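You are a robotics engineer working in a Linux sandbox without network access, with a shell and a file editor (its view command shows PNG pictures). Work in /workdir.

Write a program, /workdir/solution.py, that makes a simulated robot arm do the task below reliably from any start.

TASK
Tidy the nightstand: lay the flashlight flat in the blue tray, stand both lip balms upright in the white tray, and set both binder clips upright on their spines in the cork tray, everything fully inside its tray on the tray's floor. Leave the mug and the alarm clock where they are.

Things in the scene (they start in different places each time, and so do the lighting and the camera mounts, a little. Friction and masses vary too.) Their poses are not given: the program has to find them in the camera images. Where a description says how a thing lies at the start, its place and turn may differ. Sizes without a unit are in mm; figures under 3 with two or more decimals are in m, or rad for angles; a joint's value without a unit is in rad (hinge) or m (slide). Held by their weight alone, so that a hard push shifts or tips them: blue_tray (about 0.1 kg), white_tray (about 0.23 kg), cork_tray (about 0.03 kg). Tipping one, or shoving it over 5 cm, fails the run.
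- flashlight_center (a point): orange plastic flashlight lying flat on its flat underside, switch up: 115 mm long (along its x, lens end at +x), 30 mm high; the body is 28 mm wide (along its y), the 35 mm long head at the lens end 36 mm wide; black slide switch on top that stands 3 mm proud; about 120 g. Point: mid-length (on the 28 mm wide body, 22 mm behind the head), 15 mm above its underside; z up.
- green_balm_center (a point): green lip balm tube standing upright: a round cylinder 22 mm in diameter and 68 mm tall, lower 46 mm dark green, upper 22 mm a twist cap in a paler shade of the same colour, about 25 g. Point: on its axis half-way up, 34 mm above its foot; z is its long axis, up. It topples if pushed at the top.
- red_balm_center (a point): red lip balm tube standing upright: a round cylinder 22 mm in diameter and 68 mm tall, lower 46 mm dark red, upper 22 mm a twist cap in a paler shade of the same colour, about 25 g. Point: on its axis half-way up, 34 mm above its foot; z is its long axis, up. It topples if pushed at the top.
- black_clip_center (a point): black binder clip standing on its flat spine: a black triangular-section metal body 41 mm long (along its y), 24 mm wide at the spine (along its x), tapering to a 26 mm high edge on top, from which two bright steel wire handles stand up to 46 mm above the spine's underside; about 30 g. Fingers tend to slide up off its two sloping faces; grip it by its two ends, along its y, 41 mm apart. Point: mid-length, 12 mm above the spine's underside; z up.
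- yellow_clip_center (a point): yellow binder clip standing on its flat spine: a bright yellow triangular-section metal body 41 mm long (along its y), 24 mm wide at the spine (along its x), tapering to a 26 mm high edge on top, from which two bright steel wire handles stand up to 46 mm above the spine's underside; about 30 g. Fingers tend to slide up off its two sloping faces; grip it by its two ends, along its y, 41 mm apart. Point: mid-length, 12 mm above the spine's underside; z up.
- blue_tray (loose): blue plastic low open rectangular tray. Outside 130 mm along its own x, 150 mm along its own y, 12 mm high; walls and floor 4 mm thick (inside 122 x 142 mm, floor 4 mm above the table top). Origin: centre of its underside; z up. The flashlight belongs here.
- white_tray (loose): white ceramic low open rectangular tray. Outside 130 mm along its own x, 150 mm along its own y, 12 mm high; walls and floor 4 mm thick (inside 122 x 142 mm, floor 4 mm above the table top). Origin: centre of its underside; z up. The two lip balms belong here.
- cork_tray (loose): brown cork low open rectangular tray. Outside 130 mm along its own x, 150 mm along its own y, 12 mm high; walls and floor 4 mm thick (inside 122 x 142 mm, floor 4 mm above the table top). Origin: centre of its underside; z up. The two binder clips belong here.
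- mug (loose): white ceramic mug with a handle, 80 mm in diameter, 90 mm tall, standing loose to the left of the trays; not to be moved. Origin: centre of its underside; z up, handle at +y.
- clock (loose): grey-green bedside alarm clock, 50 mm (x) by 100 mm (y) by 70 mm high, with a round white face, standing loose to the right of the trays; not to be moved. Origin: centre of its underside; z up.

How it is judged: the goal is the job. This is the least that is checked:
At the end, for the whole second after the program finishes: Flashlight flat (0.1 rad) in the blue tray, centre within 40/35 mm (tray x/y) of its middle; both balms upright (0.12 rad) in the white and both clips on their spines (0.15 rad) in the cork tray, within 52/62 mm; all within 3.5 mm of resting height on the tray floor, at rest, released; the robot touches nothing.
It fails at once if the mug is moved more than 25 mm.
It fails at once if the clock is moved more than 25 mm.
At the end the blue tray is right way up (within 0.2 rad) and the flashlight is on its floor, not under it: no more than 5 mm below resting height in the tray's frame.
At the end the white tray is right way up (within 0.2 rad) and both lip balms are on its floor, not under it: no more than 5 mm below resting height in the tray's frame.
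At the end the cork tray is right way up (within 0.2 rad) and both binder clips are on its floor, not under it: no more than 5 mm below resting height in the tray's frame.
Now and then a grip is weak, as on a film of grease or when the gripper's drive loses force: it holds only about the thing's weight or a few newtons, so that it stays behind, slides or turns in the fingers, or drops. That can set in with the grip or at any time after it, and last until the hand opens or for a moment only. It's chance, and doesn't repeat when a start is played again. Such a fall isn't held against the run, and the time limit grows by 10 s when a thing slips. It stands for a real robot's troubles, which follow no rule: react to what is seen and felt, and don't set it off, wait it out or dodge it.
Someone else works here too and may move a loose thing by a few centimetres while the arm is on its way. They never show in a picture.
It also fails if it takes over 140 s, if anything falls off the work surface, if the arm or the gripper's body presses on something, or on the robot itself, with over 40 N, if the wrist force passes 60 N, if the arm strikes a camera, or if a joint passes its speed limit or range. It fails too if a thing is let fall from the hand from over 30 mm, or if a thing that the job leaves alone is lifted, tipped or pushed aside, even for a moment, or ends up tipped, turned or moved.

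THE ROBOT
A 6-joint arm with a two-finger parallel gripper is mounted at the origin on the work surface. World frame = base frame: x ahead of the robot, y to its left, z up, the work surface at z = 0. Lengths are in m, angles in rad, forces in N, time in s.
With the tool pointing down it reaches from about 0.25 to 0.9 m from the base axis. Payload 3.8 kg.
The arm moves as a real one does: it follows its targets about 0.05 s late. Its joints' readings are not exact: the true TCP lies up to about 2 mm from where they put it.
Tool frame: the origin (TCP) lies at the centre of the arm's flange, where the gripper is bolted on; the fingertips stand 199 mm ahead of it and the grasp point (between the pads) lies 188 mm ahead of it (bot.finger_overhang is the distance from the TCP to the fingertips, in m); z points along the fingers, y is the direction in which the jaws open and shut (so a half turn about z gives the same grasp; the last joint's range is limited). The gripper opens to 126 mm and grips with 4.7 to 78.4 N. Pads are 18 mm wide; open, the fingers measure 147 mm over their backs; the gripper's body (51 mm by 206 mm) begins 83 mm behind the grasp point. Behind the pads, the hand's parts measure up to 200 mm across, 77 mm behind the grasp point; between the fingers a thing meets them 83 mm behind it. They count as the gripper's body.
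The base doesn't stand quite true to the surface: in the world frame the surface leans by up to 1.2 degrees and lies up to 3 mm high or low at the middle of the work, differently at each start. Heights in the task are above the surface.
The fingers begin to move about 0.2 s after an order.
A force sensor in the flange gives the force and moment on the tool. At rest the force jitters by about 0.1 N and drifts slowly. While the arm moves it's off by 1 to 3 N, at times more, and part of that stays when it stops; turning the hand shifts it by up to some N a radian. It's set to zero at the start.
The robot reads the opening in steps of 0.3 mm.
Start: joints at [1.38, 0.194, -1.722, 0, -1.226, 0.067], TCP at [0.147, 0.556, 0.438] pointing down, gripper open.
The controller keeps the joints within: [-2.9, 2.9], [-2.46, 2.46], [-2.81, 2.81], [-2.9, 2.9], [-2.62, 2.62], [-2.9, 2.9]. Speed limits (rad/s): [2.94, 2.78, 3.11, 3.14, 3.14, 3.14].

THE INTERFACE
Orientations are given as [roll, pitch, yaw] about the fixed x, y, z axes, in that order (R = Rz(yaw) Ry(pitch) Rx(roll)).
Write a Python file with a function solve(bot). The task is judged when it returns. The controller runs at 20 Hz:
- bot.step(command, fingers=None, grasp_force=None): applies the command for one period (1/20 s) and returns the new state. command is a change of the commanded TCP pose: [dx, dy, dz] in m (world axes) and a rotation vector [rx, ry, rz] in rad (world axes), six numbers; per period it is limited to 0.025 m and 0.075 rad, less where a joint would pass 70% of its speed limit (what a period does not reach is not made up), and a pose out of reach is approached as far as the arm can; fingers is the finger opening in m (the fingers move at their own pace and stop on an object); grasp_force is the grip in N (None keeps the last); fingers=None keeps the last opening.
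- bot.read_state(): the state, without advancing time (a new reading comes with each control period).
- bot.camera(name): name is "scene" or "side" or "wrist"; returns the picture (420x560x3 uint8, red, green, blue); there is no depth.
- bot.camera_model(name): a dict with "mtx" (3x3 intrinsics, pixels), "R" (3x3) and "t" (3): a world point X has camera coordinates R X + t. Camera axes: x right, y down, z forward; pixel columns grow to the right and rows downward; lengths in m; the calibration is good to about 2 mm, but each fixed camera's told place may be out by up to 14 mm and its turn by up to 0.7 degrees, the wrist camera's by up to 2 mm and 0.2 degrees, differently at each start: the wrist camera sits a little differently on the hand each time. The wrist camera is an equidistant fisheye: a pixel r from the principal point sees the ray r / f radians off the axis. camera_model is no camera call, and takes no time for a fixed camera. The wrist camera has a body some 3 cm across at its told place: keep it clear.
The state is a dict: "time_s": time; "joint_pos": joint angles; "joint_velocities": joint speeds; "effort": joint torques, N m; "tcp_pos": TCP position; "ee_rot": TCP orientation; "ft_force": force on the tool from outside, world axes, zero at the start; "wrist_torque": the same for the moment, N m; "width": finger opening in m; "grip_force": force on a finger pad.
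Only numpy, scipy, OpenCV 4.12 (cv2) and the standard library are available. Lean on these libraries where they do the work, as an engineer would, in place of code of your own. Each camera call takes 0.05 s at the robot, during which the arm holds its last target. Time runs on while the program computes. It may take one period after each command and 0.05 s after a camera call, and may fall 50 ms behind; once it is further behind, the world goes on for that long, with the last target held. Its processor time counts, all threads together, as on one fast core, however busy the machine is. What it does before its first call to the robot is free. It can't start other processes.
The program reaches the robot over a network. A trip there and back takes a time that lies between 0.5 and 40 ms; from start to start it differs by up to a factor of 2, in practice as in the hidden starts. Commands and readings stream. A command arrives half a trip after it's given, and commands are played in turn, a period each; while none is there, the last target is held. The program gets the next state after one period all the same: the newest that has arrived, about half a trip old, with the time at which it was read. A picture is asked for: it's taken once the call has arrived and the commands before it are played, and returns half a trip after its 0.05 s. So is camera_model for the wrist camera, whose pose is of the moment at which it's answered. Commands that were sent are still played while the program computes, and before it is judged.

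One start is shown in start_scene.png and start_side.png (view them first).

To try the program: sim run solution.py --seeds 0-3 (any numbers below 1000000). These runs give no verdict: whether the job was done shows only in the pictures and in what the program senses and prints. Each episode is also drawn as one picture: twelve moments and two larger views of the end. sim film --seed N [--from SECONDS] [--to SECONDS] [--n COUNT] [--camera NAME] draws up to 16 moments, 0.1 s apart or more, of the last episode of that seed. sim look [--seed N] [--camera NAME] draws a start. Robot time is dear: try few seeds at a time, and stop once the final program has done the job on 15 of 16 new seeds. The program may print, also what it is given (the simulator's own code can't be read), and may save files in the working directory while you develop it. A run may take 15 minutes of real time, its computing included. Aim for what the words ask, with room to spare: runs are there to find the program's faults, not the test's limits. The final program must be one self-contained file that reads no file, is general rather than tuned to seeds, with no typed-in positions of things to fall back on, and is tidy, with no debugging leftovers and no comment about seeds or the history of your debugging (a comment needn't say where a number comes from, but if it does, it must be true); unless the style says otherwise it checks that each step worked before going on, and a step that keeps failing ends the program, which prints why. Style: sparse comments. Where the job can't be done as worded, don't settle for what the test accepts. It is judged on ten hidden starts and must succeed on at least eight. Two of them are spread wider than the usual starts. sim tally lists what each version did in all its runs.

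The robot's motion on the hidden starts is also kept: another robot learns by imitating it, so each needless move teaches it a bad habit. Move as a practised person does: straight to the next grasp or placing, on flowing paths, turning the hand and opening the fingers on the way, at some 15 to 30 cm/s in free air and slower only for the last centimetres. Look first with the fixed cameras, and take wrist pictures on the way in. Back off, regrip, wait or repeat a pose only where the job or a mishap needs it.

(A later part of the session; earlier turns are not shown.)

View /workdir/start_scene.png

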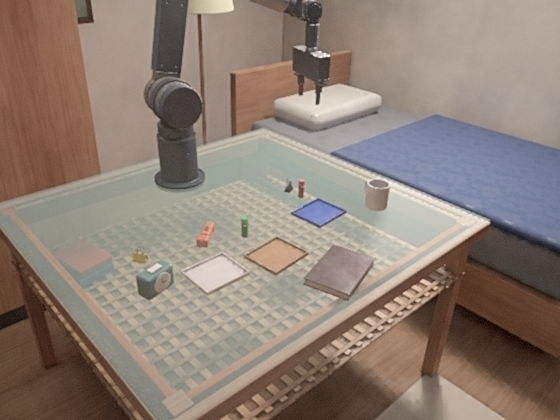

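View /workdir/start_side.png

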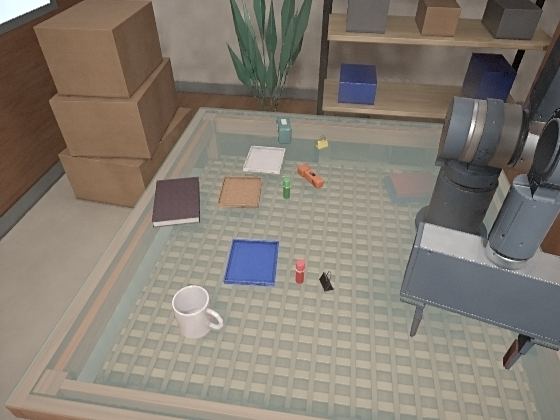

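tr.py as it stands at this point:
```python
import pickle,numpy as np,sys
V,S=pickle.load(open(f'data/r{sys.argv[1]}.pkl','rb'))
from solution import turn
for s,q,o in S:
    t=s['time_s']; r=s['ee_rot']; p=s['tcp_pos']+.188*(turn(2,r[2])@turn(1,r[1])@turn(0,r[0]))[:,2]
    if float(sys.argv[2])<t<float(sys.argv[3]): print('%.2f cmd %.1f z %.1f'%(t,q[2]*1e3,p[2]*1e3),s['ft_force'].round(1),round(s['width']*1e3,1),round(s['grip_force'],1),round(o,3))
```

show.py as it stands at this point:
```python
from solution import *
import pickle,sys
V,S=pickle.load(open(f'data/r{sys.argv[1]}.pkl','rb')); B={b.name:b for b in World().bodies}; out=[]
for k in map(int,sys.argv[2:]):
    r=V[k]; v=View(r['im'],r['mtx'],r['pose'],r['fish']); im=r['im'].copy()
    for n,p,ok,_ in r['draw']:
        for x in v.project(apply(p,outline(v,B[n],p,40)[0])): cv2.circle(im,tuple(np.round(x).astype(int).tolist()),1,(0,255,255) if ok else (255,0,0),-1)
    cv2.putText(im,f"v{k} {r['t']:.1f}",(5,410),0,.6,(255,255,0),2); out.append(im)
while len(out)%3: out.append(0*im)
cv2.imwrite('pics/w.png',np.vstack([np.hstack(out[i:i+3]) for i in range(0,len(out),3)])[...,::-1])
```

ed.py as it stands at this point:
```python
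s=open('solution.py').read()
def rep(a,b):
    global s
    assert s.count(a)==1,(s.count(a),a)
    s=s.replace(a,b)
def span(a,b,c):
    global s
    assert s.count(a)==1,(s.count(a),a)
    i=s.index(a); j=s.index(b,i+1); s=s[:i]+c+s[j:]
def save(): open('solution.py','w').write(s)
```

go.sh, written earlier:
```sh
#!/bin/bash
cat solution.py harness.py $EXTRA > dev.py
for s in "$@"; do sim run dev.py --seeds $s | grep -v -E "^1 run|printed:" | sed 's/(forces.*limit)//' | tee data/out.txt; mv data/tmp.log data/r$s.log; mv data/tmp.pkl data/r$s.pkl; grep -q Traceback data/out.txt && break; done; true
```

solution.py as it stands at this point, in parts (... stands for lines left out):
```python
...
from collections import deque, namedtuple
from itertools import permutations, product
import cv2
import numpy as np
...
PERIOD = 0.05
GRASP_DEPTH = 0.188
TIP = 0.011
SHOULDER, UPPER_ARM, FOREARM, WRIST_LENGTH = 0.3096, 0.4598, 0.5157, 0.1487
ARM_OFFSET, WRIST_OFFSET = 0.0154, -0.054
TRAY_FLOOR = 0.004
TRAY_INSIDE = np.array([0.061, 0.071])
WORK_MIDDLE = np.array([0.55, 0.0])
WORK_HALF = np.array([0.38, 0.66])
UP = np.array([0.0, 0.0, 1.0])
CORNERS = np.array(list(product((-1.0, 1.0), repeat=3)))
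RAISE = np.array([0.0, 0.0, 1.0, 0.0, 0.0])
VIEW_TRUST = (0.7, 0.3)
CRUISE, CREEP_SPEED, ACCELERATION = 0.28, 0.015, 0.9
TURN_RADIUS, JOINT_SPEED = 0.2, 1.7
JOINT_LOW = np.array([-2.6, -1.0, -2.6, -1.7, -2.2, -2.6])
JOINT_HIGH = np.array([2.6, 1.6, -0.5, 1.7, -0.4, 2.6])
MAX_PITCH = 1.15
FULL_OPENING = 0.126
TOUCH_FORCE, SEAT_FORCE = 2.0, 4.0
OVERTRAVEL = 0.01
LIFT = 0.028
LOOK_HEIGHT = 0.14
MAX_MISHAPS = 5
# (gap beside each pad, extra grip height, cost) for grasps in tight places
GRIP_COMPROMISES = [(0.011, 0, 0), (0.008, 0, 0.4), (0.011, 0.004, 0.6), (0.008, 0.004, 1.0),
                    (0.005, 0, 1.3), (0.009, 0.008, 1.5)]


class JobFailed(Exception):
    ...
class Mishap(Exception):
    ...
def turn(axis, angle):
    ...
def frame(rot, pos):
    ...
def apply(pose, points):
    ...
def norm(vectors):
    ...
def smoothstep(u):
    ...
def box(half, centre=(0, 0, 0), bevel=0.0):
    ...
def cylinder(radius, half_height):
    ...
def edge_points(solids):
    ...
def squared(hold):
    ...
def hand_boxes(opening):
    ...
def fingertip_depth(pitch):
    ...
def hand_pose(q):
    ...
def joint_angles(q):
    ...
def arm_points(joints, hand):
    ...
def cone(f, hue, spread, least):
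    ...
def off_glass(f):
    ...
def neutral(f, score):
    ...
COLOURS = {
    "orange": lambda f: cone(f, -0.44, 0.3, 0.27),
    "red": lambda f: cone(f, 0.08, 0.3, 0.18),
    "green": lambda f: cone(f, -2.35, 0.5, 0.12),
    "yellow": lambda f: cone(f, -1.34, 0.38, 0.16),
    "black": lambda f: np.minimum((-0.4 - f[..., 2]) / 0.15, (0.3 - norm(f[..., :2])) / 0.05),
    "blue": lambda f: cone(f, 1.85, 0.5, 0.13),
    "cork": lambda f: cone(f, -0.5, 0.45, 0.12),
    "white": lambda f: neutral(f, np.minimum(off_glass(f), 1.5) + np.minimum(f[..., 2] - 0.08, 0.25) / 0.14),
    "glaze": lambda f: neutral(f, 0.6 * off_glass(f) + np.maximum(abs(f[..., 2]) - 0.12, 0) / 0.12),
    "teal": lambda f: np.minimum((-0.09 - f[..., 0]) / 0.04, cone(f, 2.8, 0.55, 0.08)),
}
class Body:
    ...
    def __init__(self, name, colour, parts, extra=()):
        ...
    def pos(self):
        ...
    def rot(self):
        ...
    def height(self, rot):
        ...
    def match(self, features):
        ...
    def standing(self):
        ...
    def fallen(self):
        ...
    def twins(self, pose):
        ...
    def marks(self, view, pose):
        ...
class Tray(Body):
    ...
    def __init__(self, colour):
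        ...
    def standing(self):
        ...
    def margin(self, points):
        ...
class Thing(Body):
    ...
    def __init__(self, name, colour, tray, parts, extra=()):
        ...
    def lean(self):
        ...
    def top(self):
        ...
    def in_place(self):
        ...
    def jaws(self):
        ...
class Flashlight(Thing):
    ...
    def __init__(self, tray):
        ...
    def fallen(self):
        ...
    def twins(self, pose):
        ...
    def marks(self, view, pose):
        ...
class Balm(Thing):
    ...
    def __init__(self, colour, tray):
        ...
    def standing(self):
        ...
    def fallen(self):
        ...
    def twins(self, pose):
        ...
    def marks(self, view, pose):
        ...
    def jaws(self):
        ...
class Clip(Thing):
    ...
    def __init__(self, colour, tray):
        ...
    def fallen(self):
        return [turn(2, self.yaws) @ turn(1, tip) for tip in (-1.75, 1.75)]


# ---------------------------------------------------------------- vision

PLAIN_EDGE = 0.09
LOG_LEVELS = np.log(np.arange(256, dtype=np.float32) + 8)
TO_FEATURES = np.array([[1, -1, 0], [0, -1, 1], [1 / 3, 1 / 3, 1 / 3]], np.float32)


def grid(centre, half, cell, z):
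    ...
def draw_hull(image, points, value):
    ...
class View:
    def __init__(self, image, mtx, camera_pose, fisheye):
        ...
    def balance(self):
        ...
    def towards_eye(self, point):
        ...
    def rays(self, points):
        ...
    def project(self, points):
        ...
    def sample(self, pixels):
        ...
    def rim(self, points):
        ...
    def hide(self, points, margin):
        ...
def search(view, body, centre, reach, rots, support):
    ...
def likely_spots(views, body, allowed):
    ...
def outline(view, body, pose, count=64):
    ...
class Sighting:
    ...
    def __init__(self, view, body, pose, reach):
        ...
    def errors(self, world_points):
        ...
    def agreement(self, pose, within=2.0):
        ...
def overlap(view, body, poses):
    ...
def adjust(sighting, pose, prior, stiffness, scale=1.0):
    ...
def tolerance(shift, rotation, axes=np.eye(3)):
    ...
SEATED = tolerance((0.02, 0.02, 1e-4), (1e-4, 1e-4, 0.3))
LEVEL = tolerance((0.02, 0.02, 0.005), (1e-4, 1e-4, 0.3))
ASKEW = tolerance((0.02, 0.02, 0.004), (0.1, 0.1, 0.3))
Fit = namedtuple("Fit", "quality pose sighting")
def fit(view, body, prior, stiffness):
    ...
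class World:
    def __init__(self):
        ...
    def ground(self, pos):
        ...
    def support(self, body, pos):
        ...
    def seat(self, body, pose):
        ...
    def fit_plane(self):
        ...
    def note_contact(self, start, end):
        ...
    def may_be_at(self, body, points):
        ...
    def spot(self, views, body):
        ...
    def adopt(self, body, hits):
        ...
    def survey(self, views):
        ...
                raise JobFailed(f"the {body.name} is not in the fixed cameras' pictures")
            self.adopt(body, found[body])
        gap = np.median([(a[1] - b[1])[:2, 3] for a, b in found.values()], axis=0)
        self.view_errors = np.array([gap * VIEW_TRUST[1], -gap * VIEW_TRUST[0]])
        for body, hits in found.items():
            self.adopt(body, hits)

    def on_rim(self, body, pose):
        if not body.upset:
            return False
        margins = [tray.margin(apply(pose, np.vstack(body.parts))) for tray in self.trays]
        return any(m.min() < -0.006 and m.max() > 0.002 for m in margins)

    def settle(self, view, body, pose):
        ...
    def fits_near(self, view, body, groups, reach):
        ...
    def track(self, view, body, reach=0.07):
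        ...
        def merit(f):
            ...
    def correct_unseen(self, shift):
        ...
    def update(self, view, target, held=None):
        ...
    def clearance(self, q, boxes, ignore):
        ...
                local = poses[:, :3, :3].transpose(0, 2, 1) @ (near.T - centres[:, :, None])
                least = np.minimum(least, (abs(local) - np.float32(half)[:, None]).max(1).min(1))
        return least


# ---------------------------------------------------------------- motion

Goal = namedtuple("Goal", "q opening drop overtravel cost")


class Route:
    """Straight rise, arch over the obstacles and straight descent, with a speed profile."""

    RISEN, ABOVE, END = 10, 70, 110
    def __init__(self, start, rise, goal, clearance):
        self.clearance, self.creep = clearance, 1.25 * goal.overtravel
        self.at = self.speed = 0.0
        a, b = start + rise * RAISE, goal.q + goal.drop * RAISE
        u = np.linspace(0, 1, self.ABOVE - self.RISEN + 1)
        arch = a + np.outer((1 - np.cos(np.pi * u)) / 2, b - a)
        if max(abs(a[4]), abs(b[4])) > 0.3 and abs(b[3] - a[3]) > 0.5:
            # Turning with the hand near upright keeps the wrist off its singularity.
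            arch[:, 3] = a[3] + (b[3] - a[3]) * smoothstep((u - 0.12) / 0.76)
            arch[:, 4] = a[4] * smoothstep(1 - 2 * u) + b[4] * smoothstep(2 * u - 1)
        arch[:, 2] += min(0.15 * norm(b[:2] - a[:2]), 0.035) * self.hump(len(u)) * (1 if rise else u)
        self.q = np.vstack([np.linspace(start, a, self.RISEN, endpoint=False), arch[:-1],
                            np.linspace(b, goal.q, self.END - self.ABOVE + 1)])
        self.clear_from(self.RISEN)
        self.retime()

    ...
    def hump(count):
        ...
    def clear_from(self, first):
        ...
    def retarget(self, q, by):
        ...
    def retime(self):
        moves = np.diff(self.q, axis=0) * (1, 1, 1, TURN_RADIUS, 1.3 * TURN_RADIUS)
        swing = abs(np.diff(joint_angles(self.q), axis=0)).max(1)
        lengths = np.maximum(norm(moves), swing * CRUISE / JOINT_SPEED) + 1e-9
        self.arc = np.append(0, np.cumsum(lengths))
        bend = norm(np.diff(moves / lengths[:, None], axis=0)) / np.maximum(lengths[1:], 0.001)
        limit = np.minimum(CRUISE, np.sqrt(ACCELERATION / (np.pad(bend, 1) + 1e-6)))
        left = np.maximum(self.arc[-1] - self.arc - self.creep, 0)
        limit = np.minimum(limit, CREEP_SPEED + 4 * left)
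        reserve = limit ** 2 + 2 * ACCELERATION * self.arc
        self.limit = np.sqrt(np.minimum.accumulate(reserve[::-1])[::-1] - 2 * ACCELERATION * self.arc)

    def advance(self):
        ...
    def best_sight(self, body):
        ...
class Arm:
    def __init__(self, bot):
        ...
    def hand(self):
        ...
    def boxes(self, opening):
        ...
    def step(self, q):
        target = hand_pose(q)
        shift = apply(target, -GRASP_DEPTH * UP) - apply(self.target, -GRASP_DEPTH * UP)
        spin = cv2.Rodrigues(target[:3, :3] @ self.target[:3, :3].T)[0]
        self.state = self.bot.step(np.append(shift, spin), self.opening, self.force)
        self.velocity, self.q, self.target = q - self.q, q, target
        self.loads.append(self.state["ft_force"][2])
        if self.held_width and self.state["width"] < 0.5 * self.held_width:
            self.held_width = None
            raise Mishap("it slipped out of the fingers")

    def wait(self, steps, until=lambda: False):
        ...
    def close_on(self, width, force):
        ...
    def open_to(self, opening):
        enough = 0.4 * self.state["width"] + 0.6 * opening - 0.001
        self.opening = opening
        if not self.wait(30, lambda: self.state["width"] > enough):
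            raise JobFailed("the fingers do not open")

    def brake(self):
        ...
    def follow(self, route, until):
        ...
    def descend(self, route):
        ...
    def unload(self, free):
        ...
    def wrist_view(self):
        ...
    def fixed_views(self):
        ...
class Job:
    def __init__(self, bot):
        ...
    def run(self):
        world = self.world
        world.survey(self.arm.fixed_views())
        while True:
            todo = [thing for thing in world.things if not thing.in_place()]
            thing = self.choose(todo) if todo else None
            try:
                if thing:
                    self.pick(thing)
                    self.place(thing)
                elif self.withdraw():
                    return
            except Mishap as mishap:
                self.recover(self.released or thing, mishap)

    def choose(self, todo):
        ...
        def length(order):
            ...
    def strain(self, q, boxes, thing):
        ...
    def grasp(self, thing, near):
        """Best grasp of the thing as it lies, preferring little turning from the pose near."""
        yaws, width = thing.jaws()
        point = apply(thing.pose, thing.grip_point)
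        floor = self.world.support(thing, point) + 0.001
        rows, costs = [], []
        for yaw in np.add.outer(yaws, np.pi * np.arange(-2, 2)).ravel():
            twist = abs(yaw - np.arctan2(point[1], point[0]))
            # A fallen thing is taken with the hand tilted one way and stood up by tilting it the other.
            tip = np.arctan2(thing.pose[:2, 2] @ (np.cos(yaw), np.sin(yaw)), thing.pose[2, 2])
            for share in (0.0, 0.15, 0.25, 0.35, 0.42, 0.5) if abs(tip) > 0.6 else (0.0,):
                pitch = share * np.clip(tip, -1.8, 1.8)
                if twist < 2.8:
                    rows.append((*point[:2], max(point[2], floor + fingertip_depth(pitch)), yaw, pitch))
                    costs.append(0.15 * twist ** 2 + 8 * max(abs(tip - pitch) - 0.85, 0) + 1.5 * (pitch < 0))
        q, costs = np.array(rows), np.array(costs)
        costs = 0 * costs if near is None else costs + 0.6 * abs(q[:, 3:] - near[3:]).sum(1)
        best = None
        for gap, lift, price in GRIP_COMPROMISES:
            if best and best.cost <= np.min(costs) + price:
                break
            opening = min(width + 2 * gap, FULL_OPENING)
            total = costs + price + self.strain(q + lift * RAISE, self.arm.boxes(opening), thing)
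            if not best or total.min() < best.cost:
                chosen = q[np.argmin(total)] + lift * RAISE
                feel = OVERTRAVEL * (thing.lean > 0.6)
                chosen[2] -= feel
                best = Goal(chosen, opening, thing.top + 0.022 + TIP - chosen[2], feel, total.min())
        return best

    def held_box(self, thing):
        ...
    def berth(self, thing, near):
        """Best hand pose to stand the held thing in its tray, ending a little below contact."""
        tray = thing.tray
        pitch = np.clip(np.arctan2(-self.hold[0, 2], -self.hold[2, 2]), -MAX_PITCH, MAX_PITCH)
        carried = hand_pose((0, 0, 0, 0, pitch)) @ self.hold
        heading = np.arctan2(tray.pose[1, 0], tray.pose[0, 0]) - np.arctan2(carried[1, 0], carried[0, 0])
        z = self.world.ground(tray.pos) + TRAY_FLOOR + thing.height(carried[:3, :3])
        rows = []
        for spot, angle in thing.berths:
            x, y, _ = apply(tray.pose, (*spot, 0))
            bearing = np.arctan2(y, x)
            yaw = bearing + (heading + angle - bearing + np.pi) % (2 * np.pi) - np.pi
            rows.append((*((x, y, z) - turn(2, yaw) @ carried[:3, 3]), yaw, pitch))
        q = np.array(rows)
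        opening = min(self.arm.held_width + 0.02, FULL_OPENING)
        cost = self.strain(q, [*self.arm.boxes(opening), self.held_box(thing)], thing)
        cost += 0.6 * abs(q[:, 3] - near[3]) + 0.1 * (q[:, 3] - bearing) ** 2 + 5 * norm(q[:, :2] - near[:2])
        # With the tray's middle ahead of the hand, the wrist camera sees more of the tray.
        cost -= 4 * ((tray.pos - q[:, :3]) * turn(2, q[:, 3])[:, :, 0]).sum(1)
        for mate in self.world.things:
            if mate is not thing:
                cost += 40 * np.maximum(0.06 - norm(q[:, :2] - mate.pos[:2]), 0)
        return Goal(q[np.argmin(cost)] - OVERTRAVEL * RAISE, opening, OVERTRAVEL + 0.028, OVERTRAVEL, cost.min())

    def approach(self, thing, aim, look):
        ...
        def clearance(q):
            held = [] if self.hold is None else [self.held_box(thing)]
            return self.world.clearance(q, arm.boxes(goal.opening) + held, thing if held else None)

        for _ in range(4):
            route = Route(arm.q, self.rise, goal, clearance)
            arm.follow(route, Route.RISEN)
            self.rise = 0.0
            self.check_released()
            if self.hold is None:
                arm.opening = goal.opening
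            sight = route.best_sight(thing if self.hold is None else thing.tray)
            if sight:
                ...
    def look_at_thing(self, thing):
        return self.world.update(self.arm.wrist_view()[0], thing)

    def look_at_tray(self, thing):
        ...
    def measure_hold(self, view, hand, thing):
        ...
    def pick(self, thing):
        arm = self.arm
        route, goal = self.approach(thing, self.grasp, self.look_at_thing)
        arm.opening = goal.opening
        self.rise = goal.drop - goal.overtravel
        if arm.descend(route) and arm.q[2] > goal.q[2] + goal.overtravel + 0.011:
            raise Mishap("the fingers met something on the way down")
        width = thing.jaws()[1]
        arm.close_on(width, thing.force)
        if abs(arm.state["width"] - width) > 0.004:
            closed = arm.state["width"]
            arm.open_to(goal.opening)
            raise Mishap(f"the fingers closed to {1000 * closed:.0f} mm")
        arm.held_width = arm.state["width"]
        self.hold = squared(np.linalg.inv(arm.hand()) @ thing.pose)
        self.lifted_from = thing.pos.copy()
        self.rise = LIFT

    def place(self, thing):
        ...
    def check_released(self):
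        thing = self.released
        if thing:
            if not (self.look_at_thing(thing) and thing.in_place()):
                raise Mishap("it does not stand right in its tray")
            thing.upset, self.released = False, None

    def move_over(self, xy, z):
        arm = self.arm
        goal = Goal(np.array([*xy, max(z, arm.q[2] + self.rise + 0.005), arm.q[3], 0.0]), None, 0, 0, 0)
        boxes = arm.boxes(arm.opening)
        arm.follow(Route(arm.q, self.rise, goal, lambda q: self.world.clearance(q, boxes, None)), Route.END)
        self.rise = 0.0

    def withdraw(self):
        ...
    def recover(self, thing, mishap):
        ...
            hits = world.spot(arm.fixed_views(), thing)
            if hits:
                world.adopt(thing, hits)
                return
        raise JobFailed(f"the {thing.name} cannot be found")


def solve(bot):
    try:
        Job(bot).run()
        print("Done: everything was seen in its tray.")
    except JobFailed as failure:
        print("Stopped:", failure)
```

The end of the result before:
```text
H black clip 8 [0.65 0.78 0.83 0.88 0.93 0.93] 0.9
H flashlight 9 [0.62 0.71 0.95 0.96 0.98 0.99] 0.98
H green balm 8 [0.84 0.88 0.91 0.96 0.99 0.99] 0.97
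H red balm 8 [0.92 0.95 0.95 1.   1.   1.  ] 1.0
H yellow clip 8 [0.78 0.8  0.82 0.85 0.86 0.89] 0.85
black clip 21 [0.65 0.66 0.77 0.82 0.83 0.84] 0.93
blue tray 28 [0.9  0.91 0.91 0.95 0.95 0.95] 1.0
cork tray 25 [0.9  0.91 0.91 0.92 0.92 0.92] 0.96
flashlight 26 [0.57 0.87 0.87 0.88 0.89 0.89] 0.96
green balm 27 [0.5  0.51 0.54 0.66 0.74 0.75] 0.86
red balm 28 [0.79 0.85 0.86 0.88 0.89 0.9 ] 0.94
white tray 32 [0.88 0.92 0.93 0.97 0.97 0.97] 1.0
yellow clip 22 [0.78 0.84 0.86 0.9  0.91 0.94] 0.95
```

```bash
cd /workdir; cat > topple.py <<'E'
_place=Job.place; _done=set()
def _pl(self,th):
    if th.name in _WHICH and th not in _done:
        _done.add(th); a=self.arm; q0=a.q.copy()
        sg=min((-1,1),key=lambda s:joint_angles(np.array([q0+(0,0,0,0,.7*s)]))[0,4])
        for u in np.linspace(0,1,20): a.step(q0+np.array([0,0,.016,0,0])*smoothstep(2*u)+np.array([0,0,0,0,sg*(.6 if 'balm' in th.name else 1.1)])*smoothstep(u))
        a.held_width=None; a.open_to(.07); a.wait(8)
        for u in np.linspace(0,1,10): a.step(a.q+.006*RAISE)
        self.rise=0; raise Mishap('INJECTED')
    _place(self,th)
Job.place=_pl
E
echo "_WHICH=('green balm','yellow clip','black clip','red balm')" > which.py; EXTRA="topple.py which.py" ./go.sh 1; cut -c1-190 data/r1.log
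```

```text
seed 1: stopped at 20.22 s: the force at the wrist passed 60 N (20.22 s, 0.19 s of it while the program computed)
  peaks : {'wrist_N': 61.69, 'joint_speed': 0.61}
      4.28 >>> Trouble with the black clip: it slipped out of the fingers.
     16.80 >>> Trouble with the yellow clip: INJECTED.
    END flashlight:-310 green balm:-208 red balm:-69 black clip:33 yellow clip:-242
seed 1 drawn, picture: /workdir/pics/film_37_1.png
  1.92   v2 black clip  True q 0.99 vis 1.00 at [488. 376.  11.] d [-3.7  0.5] yaw -2.84 up 1.00 lv [-1.6] 22ms
  2.43   v3 black clip  True q 0.96 vis 1.00 at [488. 376.  11.] d [-0.2  0.8] yaw -2.84 up 1.00 lv [-0.6] 6ms
  2.43 GOAL [0.488 0.376 0.019 0.305 0.   ] open 0.063 cost 0.02
  3.13 DESCEND touch=False hand-goal [0.646 0.957 2.481] loads [ 0.2 -0.2  0.2  0.5  0.2  0.5  0.3  0.6] q [0.488 0.376 0.019 0.305 0.   ] plane [-0.255  0.254 -1.534]
  3.53 PICKED black clip w 0.0409 f 10.0
  4.28 >>> Trouble with the black clip: it slipped out of the fingers.
  6.51   v4 black clip  True q 0.99 vis 0.58 at [464. 367.  11.] d [-23.2 -10.3] yaw -2.71 up 1.00 lv [] 68ms
  6.67   v5 black clip  True q 1.00 vis 0.53 at [464. 367.  11.] d [-0.1 -0.1] yaw -2.71 up 1.00 lv [] 36ms
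  7.14   v6 black clip  True q 0.96 vis 1.00 at [465. 368.  11.] d [1.  0.5] yaw -2.72 up 1.00 lv [] 44ms
  7.14 GOAL [0.465 0.368 0.019 0.425 0.   ] open 0.063 cost 0.01
  7.84 DESCEND touch=False hand-goal [10.092  5.49   2.765] loads [-0.1 -0.4 -0.3  0.1 -0.1  0.7  0.5  0.2] q [0.465 0.368 0.019 0.425 0.   ] plane [-0.255  0.254 -1.534]
  8.24 PICKED black clip w 0.0406 f 10.0
  9.72   v7 hold black clip q 0.95 vis 0.59 [0.  0.  0.1] [ 0.   -0.03 -0.  ] adopted [0. 0. 0.] [0. 0. 0.]
  9.72   v7 cork tray   True q 1.00 vis 0.80 at [686. 121.   4.] d [ 3.  -0.3] yaw -3.07 up 1.00 lv [-3.2] 32ms
 10.08   v8 hold black clip q 0.95 vis 0.59 [-0.  0.  0.] [ 0.   -0.03 -0.  ] adopted [0. 0. 0.] [0. 0. 0.]
 10.08   v8 cork tray   True q 1.00 vis 0.66 at [686. 121.   4.] d [0.3 0.3] yaw -3.08 up 1.00 lv [-2.9] 8ms
 10.08 GOAL [ 0.67   0.12   0.013  0.066 -0.058] open 0.061 cost -0.06
 11.13 DESCEND touch=True hand-goal [11.496  1.504  8.473] loads [-0.7 -0.6 -0.6 -0.7 -0.5 -0.1  5.5  8. ] q [ 0.67   0.12   0.022  0.066 -0.058] plane [-1.653 -5.379 -0.916]
 11.91   v9 cork tray   True q 0.97 vis 0.62 at [687. 121.   3.] d [ 0.7 -0.3] yaw -3.08 up 1.00 lv [-4.1] 8ms
 11.91   v9 black clip  True q 0.80 vis 1.00 at [671. 122.  13.] d [-0.3  0.7] yaw -3.08 up 1.00 lv [] 28ms
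 13.07   v10 green balm  True q 0.95 vis 1.00 at [506.  20.  33.] d [-2.8  0.7] yaw 3.07 up 1.00 lv [0.4] 16ms
 13.07   v10 yellow clip True q 1.00 vis 1.00 at [404. 172.  11.] d [-1.8  2.4] yaw -0.51 up 1.00 lv [-0.8] 20ms
 13.40   v11 yellow clip True q 0.98 vis 1.00 at [405. 172.  12.] d [0.4 0.5] yaw -0.52 up 1.00 lv [2.2] 8ms
 13.40 GOAL [ 0.405  0.172  0.02  -0.517  0.   ] open 0.063 cost 0.13
 14.15 DESCEND touch=False hand-goal [ 9.67  -4.066  2.451] loads [-0.7 -0.8 -0.3 -0.3  0.1  0.4  0.1  0.1] q [ 0.405  0.172  0.02  -0.517  0.   ] plane [-1.15  -8.966 -1.856]
 14.55 PICKED yellow clip w 0.0406 f 10.0
 16.80 >>> Trouble with the yellow clip: INJECTED.
 18.62   v12 yellow clip True q 1.00 vis 1.00 at [407. 166.  12.] d [ 3.2 -5.7] yaw -0.48 up -0.18 lv [] 59ms
 19.18   v13 yellow clip True q 1.00 vis 1.00 at [407. 167.  12.] d [-0.1  0.6] yaw -0.49 up -0.18 lv [] 39ms
 19.81   v14 yellow clip True q 0.98 vis 1.00 at [403. 168.  12.] d [-3.5  1.6] yaw -0.50 up -0.18 lv [] 36ms
 19.81 GOAL [ 0.41   0.165  0.005 -0.498  0.735] open 0.063 cost 1.44
END flashlight:-310 green balm:-208 red balm:-69 black clip:33 yellow clip:-242
```

```bash
cd /workdir; python3 tr.py 1 3.5 4.4; python3 tr.py 1 19.8 21; python3 show.py 1 4 12 14
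```

View /workdir/pics/w.png

```text
3.53 cmd 19.2 z 20.2 [-6.8 -0.5  0.2] 40.9 10.0 0.0
3.58 cmd 19.2 z 20.2 [-6.9 -0.6 -0.1] 40.9 10.0 0.0
3.63 cmd 19.6 z 20.2 [-6.7 -0.6  0.2] 40.9 10.0 0.0
3.68 cmd 21.0 z 19.8 [-5.7  0.6 -0.8] 40.9 4.2 0.0
3.73 cmd 22.9 z 19.8 [-6.8 -1.1 -0.7] 40.9 1.1 0.0
3.78 cmd 25.3 z 21.1 [-7.8 -0.7 -0.4] 40.9 0.9 0.0
3.83 cmd 27.8 z 23.9 [-7.6 -1.  -0.6] 40.9 0.9 0.0
3.88 cmd 30.2 z 27.6 [-6.7 -0.9  0.4] 40.9 0.9 0.0
3.93 cmd 32.4 z 31.4 [-6.9 -0.3 -0.2] 40.9 0.9 0.0
3.98 cmd 34.1 z 34.4 [-6.1  0.1  1.4] 40.9 0.9 0.0
4.03 cmd 35.0 z 36.0 [-4.6  0.5  1.9] 39.3 1.1 0.0
4.08 cmd 35.2 z 36.2 [-4.5 -0.8  4.9] 27.8 2.0 0.0
4.13 cmd 35.2 z 35.1 [-1.8  0.5  8.8] 25.3 3.2 0.0
4.18 cmd 35.2 z 33.1 [-2.   0.4  5.4] 26.2 1.5 0.0
4.23 cmd 35.2 z 30.4 [-1.5  0.3  1.5] 26.2 0.0 0.0
4.33 cmd 35.2 z 26.0 [-1.5  0.7  2.7] 4.7 0.0 0.0
4.38 cmd 35.2 z 23.3 [-0.5  2.   2.1] 1.6 0.0 0.0
19.86 cmd 47.8 z 41.2 [-7.2  0.5  1.7] 63.0 0.0 0.063
19.91 cmd 41.8 z 40.4 [-8.5  0.9  3.6] 63.0 0.0 0.063
19.96 cmd 37.0 z 36.2 [-6.6  1.8  2.9] 63.0 0.0 0.063
20.01 cmd 32.9 z 30.6 [-6.9  1.4  1.9] 63.0 0.0 0.063
20.06 cmd 29.4 z 25.0 [-8.8  1.6  1.8] 63.0 0.0 0.063
20.11 cmd 26.6 z 20.0 [-7.7  1.6  1.1] 63.0 0.0 0.063
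20.16 cmd 24.3 z 16.0 [-3.2  1.9 19.5] 63.0 10.1 0.063
20.21 cmd 25.8 z 14.9 [11.1 -4.7 85.2] 63.0 42.1 0.063
```

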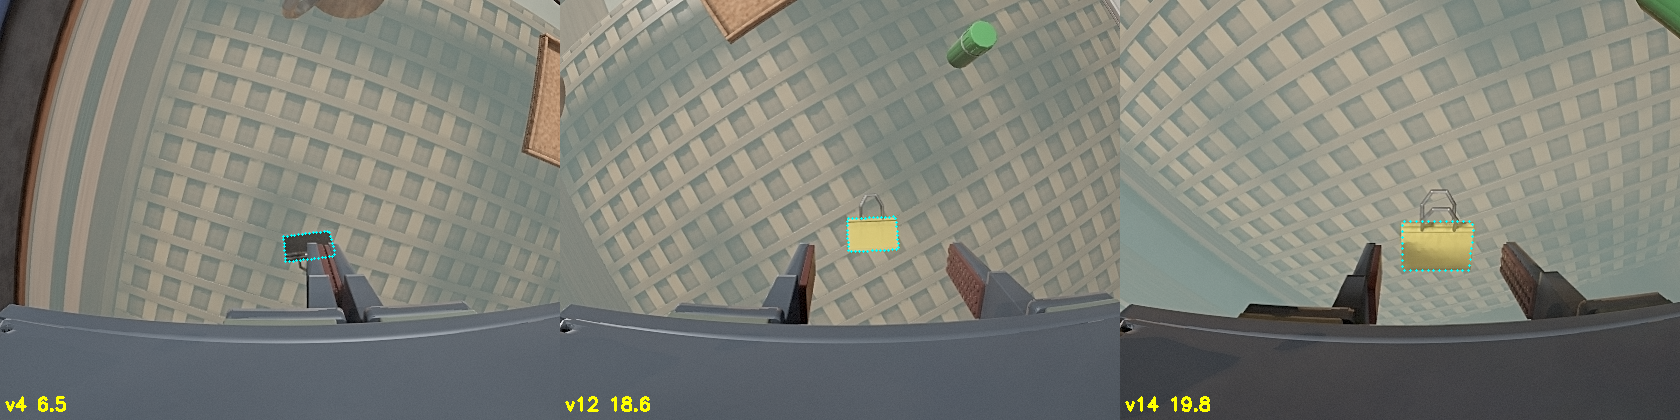

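```bash
cd /workdir; python3 - <<'E'
from ed import *
rep('''for tip in (-1.75, 1.75)]
''','''for tip in (-1.75, 1.75)]

    def marks(self, view, pose):
        wire = [(sx * x, sy * y, z) for sx in (-1, 1) for sy in (-1, 1)
                for x, y, z in ((0.004, 0.0105, 0.025), (0.0045, 0.008, 0.0305), (0.005, 0.003, 0.0335))]
        pixels = view.project(apply(pose, wire))
        wedge = cv2.convexHull(view.project(apply(pose, self.parts[0])).astype(np.float32))
        features, clear = view.sample(pixels[:, None] + list(product(range(-2, 3), repeat=2)))
        free = clear.all(1) & [cv2.pointPolygonTest(wedge, tuple(p), True) < -5 for p in pixels]
        return np.mean(free * np.where(np.ptp(features[..., 2], axis=1) > 0.25, 0.2, -0.3))
''')
rep("self.clearance, self.creep = clearance, 1.25 * goal.overtravel","self.clearance, self.creep = clearance, goal.creep")
rep('"q opening drop overtravel cost")','"q opening drop creep cost")')
span("                feel = OVERTRAVEL","        return best\n",'''                # A fallen thing is so low that the fingertips must feel for the surface.
                feel = thing.lean > 0.6 and not isinstance(thing, Flashlight)
                chosen[2] -= 0.005 * feel
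                best = Goal(chosen, opening, thing.top + 0.022 + TIP - chosen[2],
                            0.012 * feel + 0.008 * self.world.on_rim(thing, thing.pose), total.min())
''')
rep("OVERTRAVEL + 0.028, OVERTRAVEL, cost.min())","OVERTRAVEL + LIFT,\n                    OVERTRAVEL + (0.008 if thing.upset else 0.002), cost.min())")
rep("self.rise = goal.drop - goal.overtravel","self.rise = goal.drop")
rep("goal.q[2] + goal.overtravel + 0.011","goal.q[2] + goal.creep + 0.009")
rep('''        if self.held_width and self.state["width"] < 0.5 * self.held_width:
            self.held_width = None
            raise Mishap("it slipped out of the fingers")
''','''        if self.held_width and abs(self.state["width"] - self.held_width) > 0.005:
            raise Mishap("it slipped")

    def resync(self):
        """At rest, make up for any command that the controller cut short."""
        hand = self.hand()
        if norm((hand - self.target)[:3, 3]) > 0.008 or abs(hand - self.target).max() > 0.03:
            yaw = self.q[3] + (self.state["ee_rot"][2] - self.q[3] + np.pi) % (2 * np.pi) - np.pi
            self.target, self.q = hand, np.array([*hand[:3, 3], yaw, self.state["ee_rot"][1]])
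''')
rep('''            raise JobFailed("the fingers do not open")
''','''            raise JobFailed("the fingers do not open")
        self.resync()
''')
span("            thing = self.choose(todo) if todo else None","                    self.place",'''            if self.hold is None:
                thing = self.choose(todo) if todo else None
            try:
                if thing:
                    if self.hold is None:
                        self.pick(thing)
''')
span("    def move_over(","def solve(",'''    def lift_to(self, z):
        arm = self.arm
        goal = Goal(np.array([*arm.q[:2], max(z, arm.q[2] + self.rise + 0.005), arm.q[3], 0.0]), None, 0, 0, 0)
        arm.follow(Route(arm.q, self.rise, goal, lambda q: np.ones(len(q))), Route.END)
        self.rise = 0.0

    def withdraw(self):
        self.lift_to(LOOK_HEIGHT)
        self.check_released()
        self.world.audit(self.arm.fixed_views())
        return all(thing.in_place() for thing in self.world.things)

    def recover(self, thing, mishap):
        arm, world = self.arm, self.world
        print(f"Trouble with the {thing.name}: {mishap}.")
        width, arm.held_width = arm.held_width, None
        arm.brake()
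        self.released = None
        thing.seen, thing.upset = False, True
        thing.mishaps += 1
        if thing.mishaps > MAX_MISHAPS:
            self.lift_to(LOOK_HEIGHT)
            raise JobFailed(f"the {thing.name} keeps failing: {mishap}")
        if self.hold is None:
            self.find(thing)
        elif arm.wait(6, lambda: arm.state["width"] < 0.004):
            thing.pose, self.hold = world.seat(thing, arm.hand() @ self.hold), None
            self.find(thing)
        else:
            # Still in the fingers: either it hangs lower now, or its tray has gone.
            arm.held_width = arm.state["width"]
            if abs(arm.held_width - width) > 0.003:
                self.hold[2, 3] += 0.018 * (arm.held_width < width)
                self.rise = 0.02
            else:
                self.find(thing.tray)

    def find(self, body):
        """Rise clear and look for a body again, however it now lies."""
        arm, world = self.arm, self.world
        for height in (LOOK_HEIGHT, 2 * LOOK_HEIGHT):
            self.lift_to(height, LOOK_OPENING if self.hold is None else None)
            if world.track(arm.wrist_view()[0], body, height):
                return
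            hits = world.spot(arm.fixed_views(), body)
            if hits:
                world.adopt(body, hits)
                return
        raise JobFailed(f"the {body.name} cannot be found")


''')
rep("def lift_to(self, z):","def lift_to(self, z, opening=None):")
rep("        arm.follow(Route(arm.q, self.rise, goal, lambda q: np.ones(len(q))), Route.END)\n",'''        route = Route(arm.q, self.rise, goal, lambda q: np.ones(len(q)))
        arm.follow(route, (Route.RISEN + Route.ABOVE) / 2)
        arm.opening = opening or arm.opening
        arm.follow(route, Route.END)
''')
rep("LOOK_HEIGHT = 0.14","LOOK_HEIGHT, LOOK_OPENING = 0.14, 0.06")
rep("        limit = np.minimum(limit, CREEP_SPEED + 4 * left)\n","        limit = np.minimum(limit, CREEP_SPEED + (4 if self.lands else 12) * left)\n")
rep("self.clearance, self.creep = clearance, goal.creep","self.clearance, self.creep, self.lands = clearance, goal.creep, goal.drop > 0")
rep("    def on_rim(",'''    def audit(self, views):
        """Reopen the job for any thing that the fixed cameras now show outside its tray."""
        for tray in self.trays:
            level = self.ground(tray.pos)
            trays = [search(view, tray, tray.pos[:2] + error, 0.06, [tray.rot], level)
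                     for view, error in zip(views, self.view_errors)]
            for thing in (t for t in self.things if t.tray is tray):
                places = []
                for view, (tray_score, tray_pose) in zip(views, trays):
                    score, pose = search(view, thing, tray_pose[:3, 3], 0.11, [thing.rot], level + TRAY_FLOOR)
                    pose[:2, 3] += tray.pos[:2] - tray_pose[:2, 3]
                    if min(score, tray_score) > 0.5:
                        places.append(pose)
                if places and all(tray.margin(apply(pose, thing.hull)).min() < -0.003 for pose in places):
                    thing.pose, thing.seen, thing.upset = places[0], False, True

    def on_rim(''')
rep('''        return self.world.update(self.arm.wrist_view()[0], thing)
''','''        return self.world.update(self.arm.wrist_view()[0], thing)
''')
rep('''        arm.opening = goal.opening
        self.rise = goal.drop
''','''        if thing.in_place():
            arm.brake()
            return False
        arm.opening = goal.opening
        self.rise = goal.drop
''')
rep("        self.rise = LIFT\n","        self.rise = LIFT\n        return True\n")
rep('''                    if self.hold is None:
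                        self.pick(thing)
                    self.place(thing)
''','''                    if self.hold is not None or self.pick(thing):
                        self.place(thing)
''')
save()
E
sed -i 's/np.linspace(0,1,20)/np.linspace(0,1,34)/' topple.py;  EXTRA="topple.py which.py" ./go.sh 1; cut -c1-190 data/r1.log | grep -v "tray  "
```

```text
seed 1: stopped at 6.84 s: the program stopped with an error, or used up its computing time (6.84 s, 0.19 s of it while the program computed)
  peaks : {'wrist_N': 9.01, 'joint_speed': 0.38}
    Traceback (most recent call last):
      File "/workdir/dev.py", line 1018, in run
        self.place(thing)
        ~~~~~~~~~~^^^^^^^
      File "/workdir/dev.py", line 1322, in _pl
        self.rise=0; raise Mishap('INJECTED')
                     ^^^^^^^^^^^^^^^^^^^^^^^^
    program.Mishap: INJECTED
    
    During handling of the above exception, another exception occurred:
    
    Traceback (most recent call last):
      File "/workdir/dev.py", line 1297, in solve
        try: _solve(bot)
             ~~~~~~^^^^^
      File "/workdir/dev.py", line 1262, in solve
        Job(bot).run()
        ~~~~~~~~~~~~^^
      File "/workdir/dev.py", line 1022, in run
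        self.recover(self.released or thing, mishap)
        ~~~~~~~~~~~~^^^^^^^^^^^^^^^^^^^^^^^^^^^^^^^^
      File "/workdir/dev.py", line 1240, in recover
        if abs(arm.held_width - width) > 0.003:
               ~~~~~~~~~~~~~~~^~~~~~~
    TypeError: unsupported operand type(s) for -: 'float' and 'NoneType'
      6.48 >>> Trouble with the black clip: INJECTED.
    END flashlight:-310 green balm:-207 red balm:-69 black clip:-207 yellow clip:-237
seed 1 drawn, picture: /workdir/pics/film_38_1.png
  1.92   v2 black clip  True q 0.99 vis 1.00 at [488. 376.  11.] d [-3.7  0.5] yaw -2.84 up 1.00 lv [-1.6] 24ms
  2.43   v3 black clip  True q 0.96 vis 1.00 at [488. 376.  11.] d [-0.2  0.8] yaw -2.84 up 1.00 lv [-0.6] 4ms
  2.43 GOAL [0.488 0.376 0.019 0.305 0.   ] open 0.063 cost 0.02
  3.13 DESCEND touch=False hand-goal [0.646 0.957 2.481] loads [ 0.2 -0.2  0.2  0.5  0.2  0.5  0.3  0.6] q [0.488 0.376 0.019 0.305 0.   ] plane [-0.255  0.254 -1.534]
  3.53 PICKED black clip w 0.0409 f 10.0
  6.48 >>> Trouble with the black clip: INJECTED.
END flashlight:-310 green balm:-207 red balm:-69 black clip:-207 yellow clip:-237
```

```bash
cd /workdir; sed -i "s/        self.rise=0; raise/        th.pose=self.world.seat(th,th.pose); self.hold=None; self.rise=0; raise/" topple.py;  EXTRA="topple.py which.py" ./go.sh 1; cut -c1-190 data/r1.log | grep -v "tray  "
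```

```text
seed 1: ran (17.37 s, 0.2 s of it while the program computed)
  peaks : {'wrist_N': 9.02, 'joint_speed': 0.38}
      6.49 >>> Trouble with the black clip: INJECTED.
      8.79 >>> Trouble with the black clip: it is not where it was.
     10.39 >>> Trouble with the black clip: it is not where it was.
     12.00 >>> Trouble with the black clip: it is not where it was.
     13.60 >>> Trouble with the black clip: it is not where it was.
     15.20 >>> Trouble with the black clip: it is not where it was.
     16.05 >>> Stopped: the black clip keeps failing: it is not where it was
    END flashlight:-310 green balm:-207 red balm:-69 black clip:-208 yellow clip:-237
seed 1 drawn, picture: /workdir/pics/film_39_1.png
  1.93   v2 black clip  True q 0.99 vis 1.00 at [488. 376.  11.] d [-3.7  0.5] yaw -2.84 up 1.00 lv [-1.6] 20ms
  2.44   v3 black clip  True q 0.96 vis 1.00 at [488. 376.  11.] d [-0.2  0.8] yaw -2.84 up 1.00 lv [-0.5] 4ms
  2.44 GOAL [0.488 0.376 0.019 0.303 0.   ] open 0.063 cost 0.02
  3.14 DESCEND touch=False hand-goal [0.639 0.962 2.476] loads [-0.1 -0.1  0.2  0.3  0.2  0.2  0.   0.2] q [0.488 0.376 0.019 0.303 0.   ] plane [-0.25   0.249 -1.506]
  3.54 PICKED black clip w 0.0409 f 10.0
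  6.49 >>> Trouble with the black clip: INJECTED.
  8.07   v4 black clip  False q 0.06 vis 1.00 at [488. 376.  11.] d [0. 0.] yaw -2.84 up 1.00 lv [] 46ms
  8.38   v7 black clip  False q 0.18 vis 1.00 at [482. 377.  11.] d [0. 0.] yaw -2.88 up 1.00 lv [] 12ms
  8.79   v8 black clip  False q 0.23 vis 1.00 at [482. 377.  11.] d [0. 0.] yaw -2.88 up 1.00 lv [] 20ms
  8.79 >>> Trouble with the black clip: it is not where it was.
  9.72   v9 black clip  False q 0.24 vis 1.00 at [482. 377.  11.] d [0. 0.] yaw -2.88 up 1.00 lv [] 44ms
 10.03   v12 black clip  False q 0.29 vis 1.00 at [482. 377.  11.] d [0. 0.] yaw -2.88 up 1.00 lv [] 16ms
 10.39   v13 black clip  False q 0.20 vis 1.00 at [482. 377.  11.] d [0. 0.] yaw -2.88 up 1.00 lv [] 20ms
 10.39 >>> Trouble with the black clip: it is not where it was.
 11.32   v14 black clip  False q 0.32 vis 1.00 at [482. 377.  11.] d [0. 0.] yaw -2.88 up 1.00 lv [] 40ms
 11.62   v17 black clip  False q 0.29 vis 1.00 at [482. 377.  11.] d [0. 0.] yaw -2.88 up 1.00 lv [] 12ms
 12.00   v18 black clip  False q 0.20 vis 1.00 at [482. 377.  11.] d [0. 0.] yaw -2.88 up 1.00 lv [] 16ms
 12.00 >>> Trouble with the black clip: it is not where it was.
 12.92   v19 black clip  False q 0.36 vis 1.00 at [482. 377.  11.] d [0. 0.] yaw -2.88 up 1.00 lv [] 36ms
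 13.22   v22 black clip  False q 0.29 vis 1.00 at [482. 377.  11.] d [0. 0.] yaw -2.88 up 1.00 lv [] 16ms
 13.60   v23 black clip  False q 0.20 vis 1.00 at [482. 377.  11.] d [0. 0.] yaw -2.88 up 1.00 lv [] 16ms
 13.60 >>> Trouble with the black clip: it is not where it was.
 14.52   v24 black clip  False q 0.21 vis 1.00 at [482. 377.  11.] d [0. 0.] yaw -2.88 up 1.00 lv [] 47ms
 14.83   v27 black clip  False q 0.24 vis 1.00 at [482. 377.  11.] d [0. 0.] yaw -2.88 up 1.00 lv [] 15ms
 15.20   v28 black clip  False q 0.21 vis 1.00 at [482. 377.  11.] d [0. 0.] yaw -2.88 up 1.00 lv [] 15ms
 15.20 >>> Trouble with the black clip: it is not where it was.
 16.05 >>> Stopped: the black clip keeps failing: it is not where it was
END flashlight:-310 green balm:-207 red balm:-69 black clip:-208 yellow clip:-237
```

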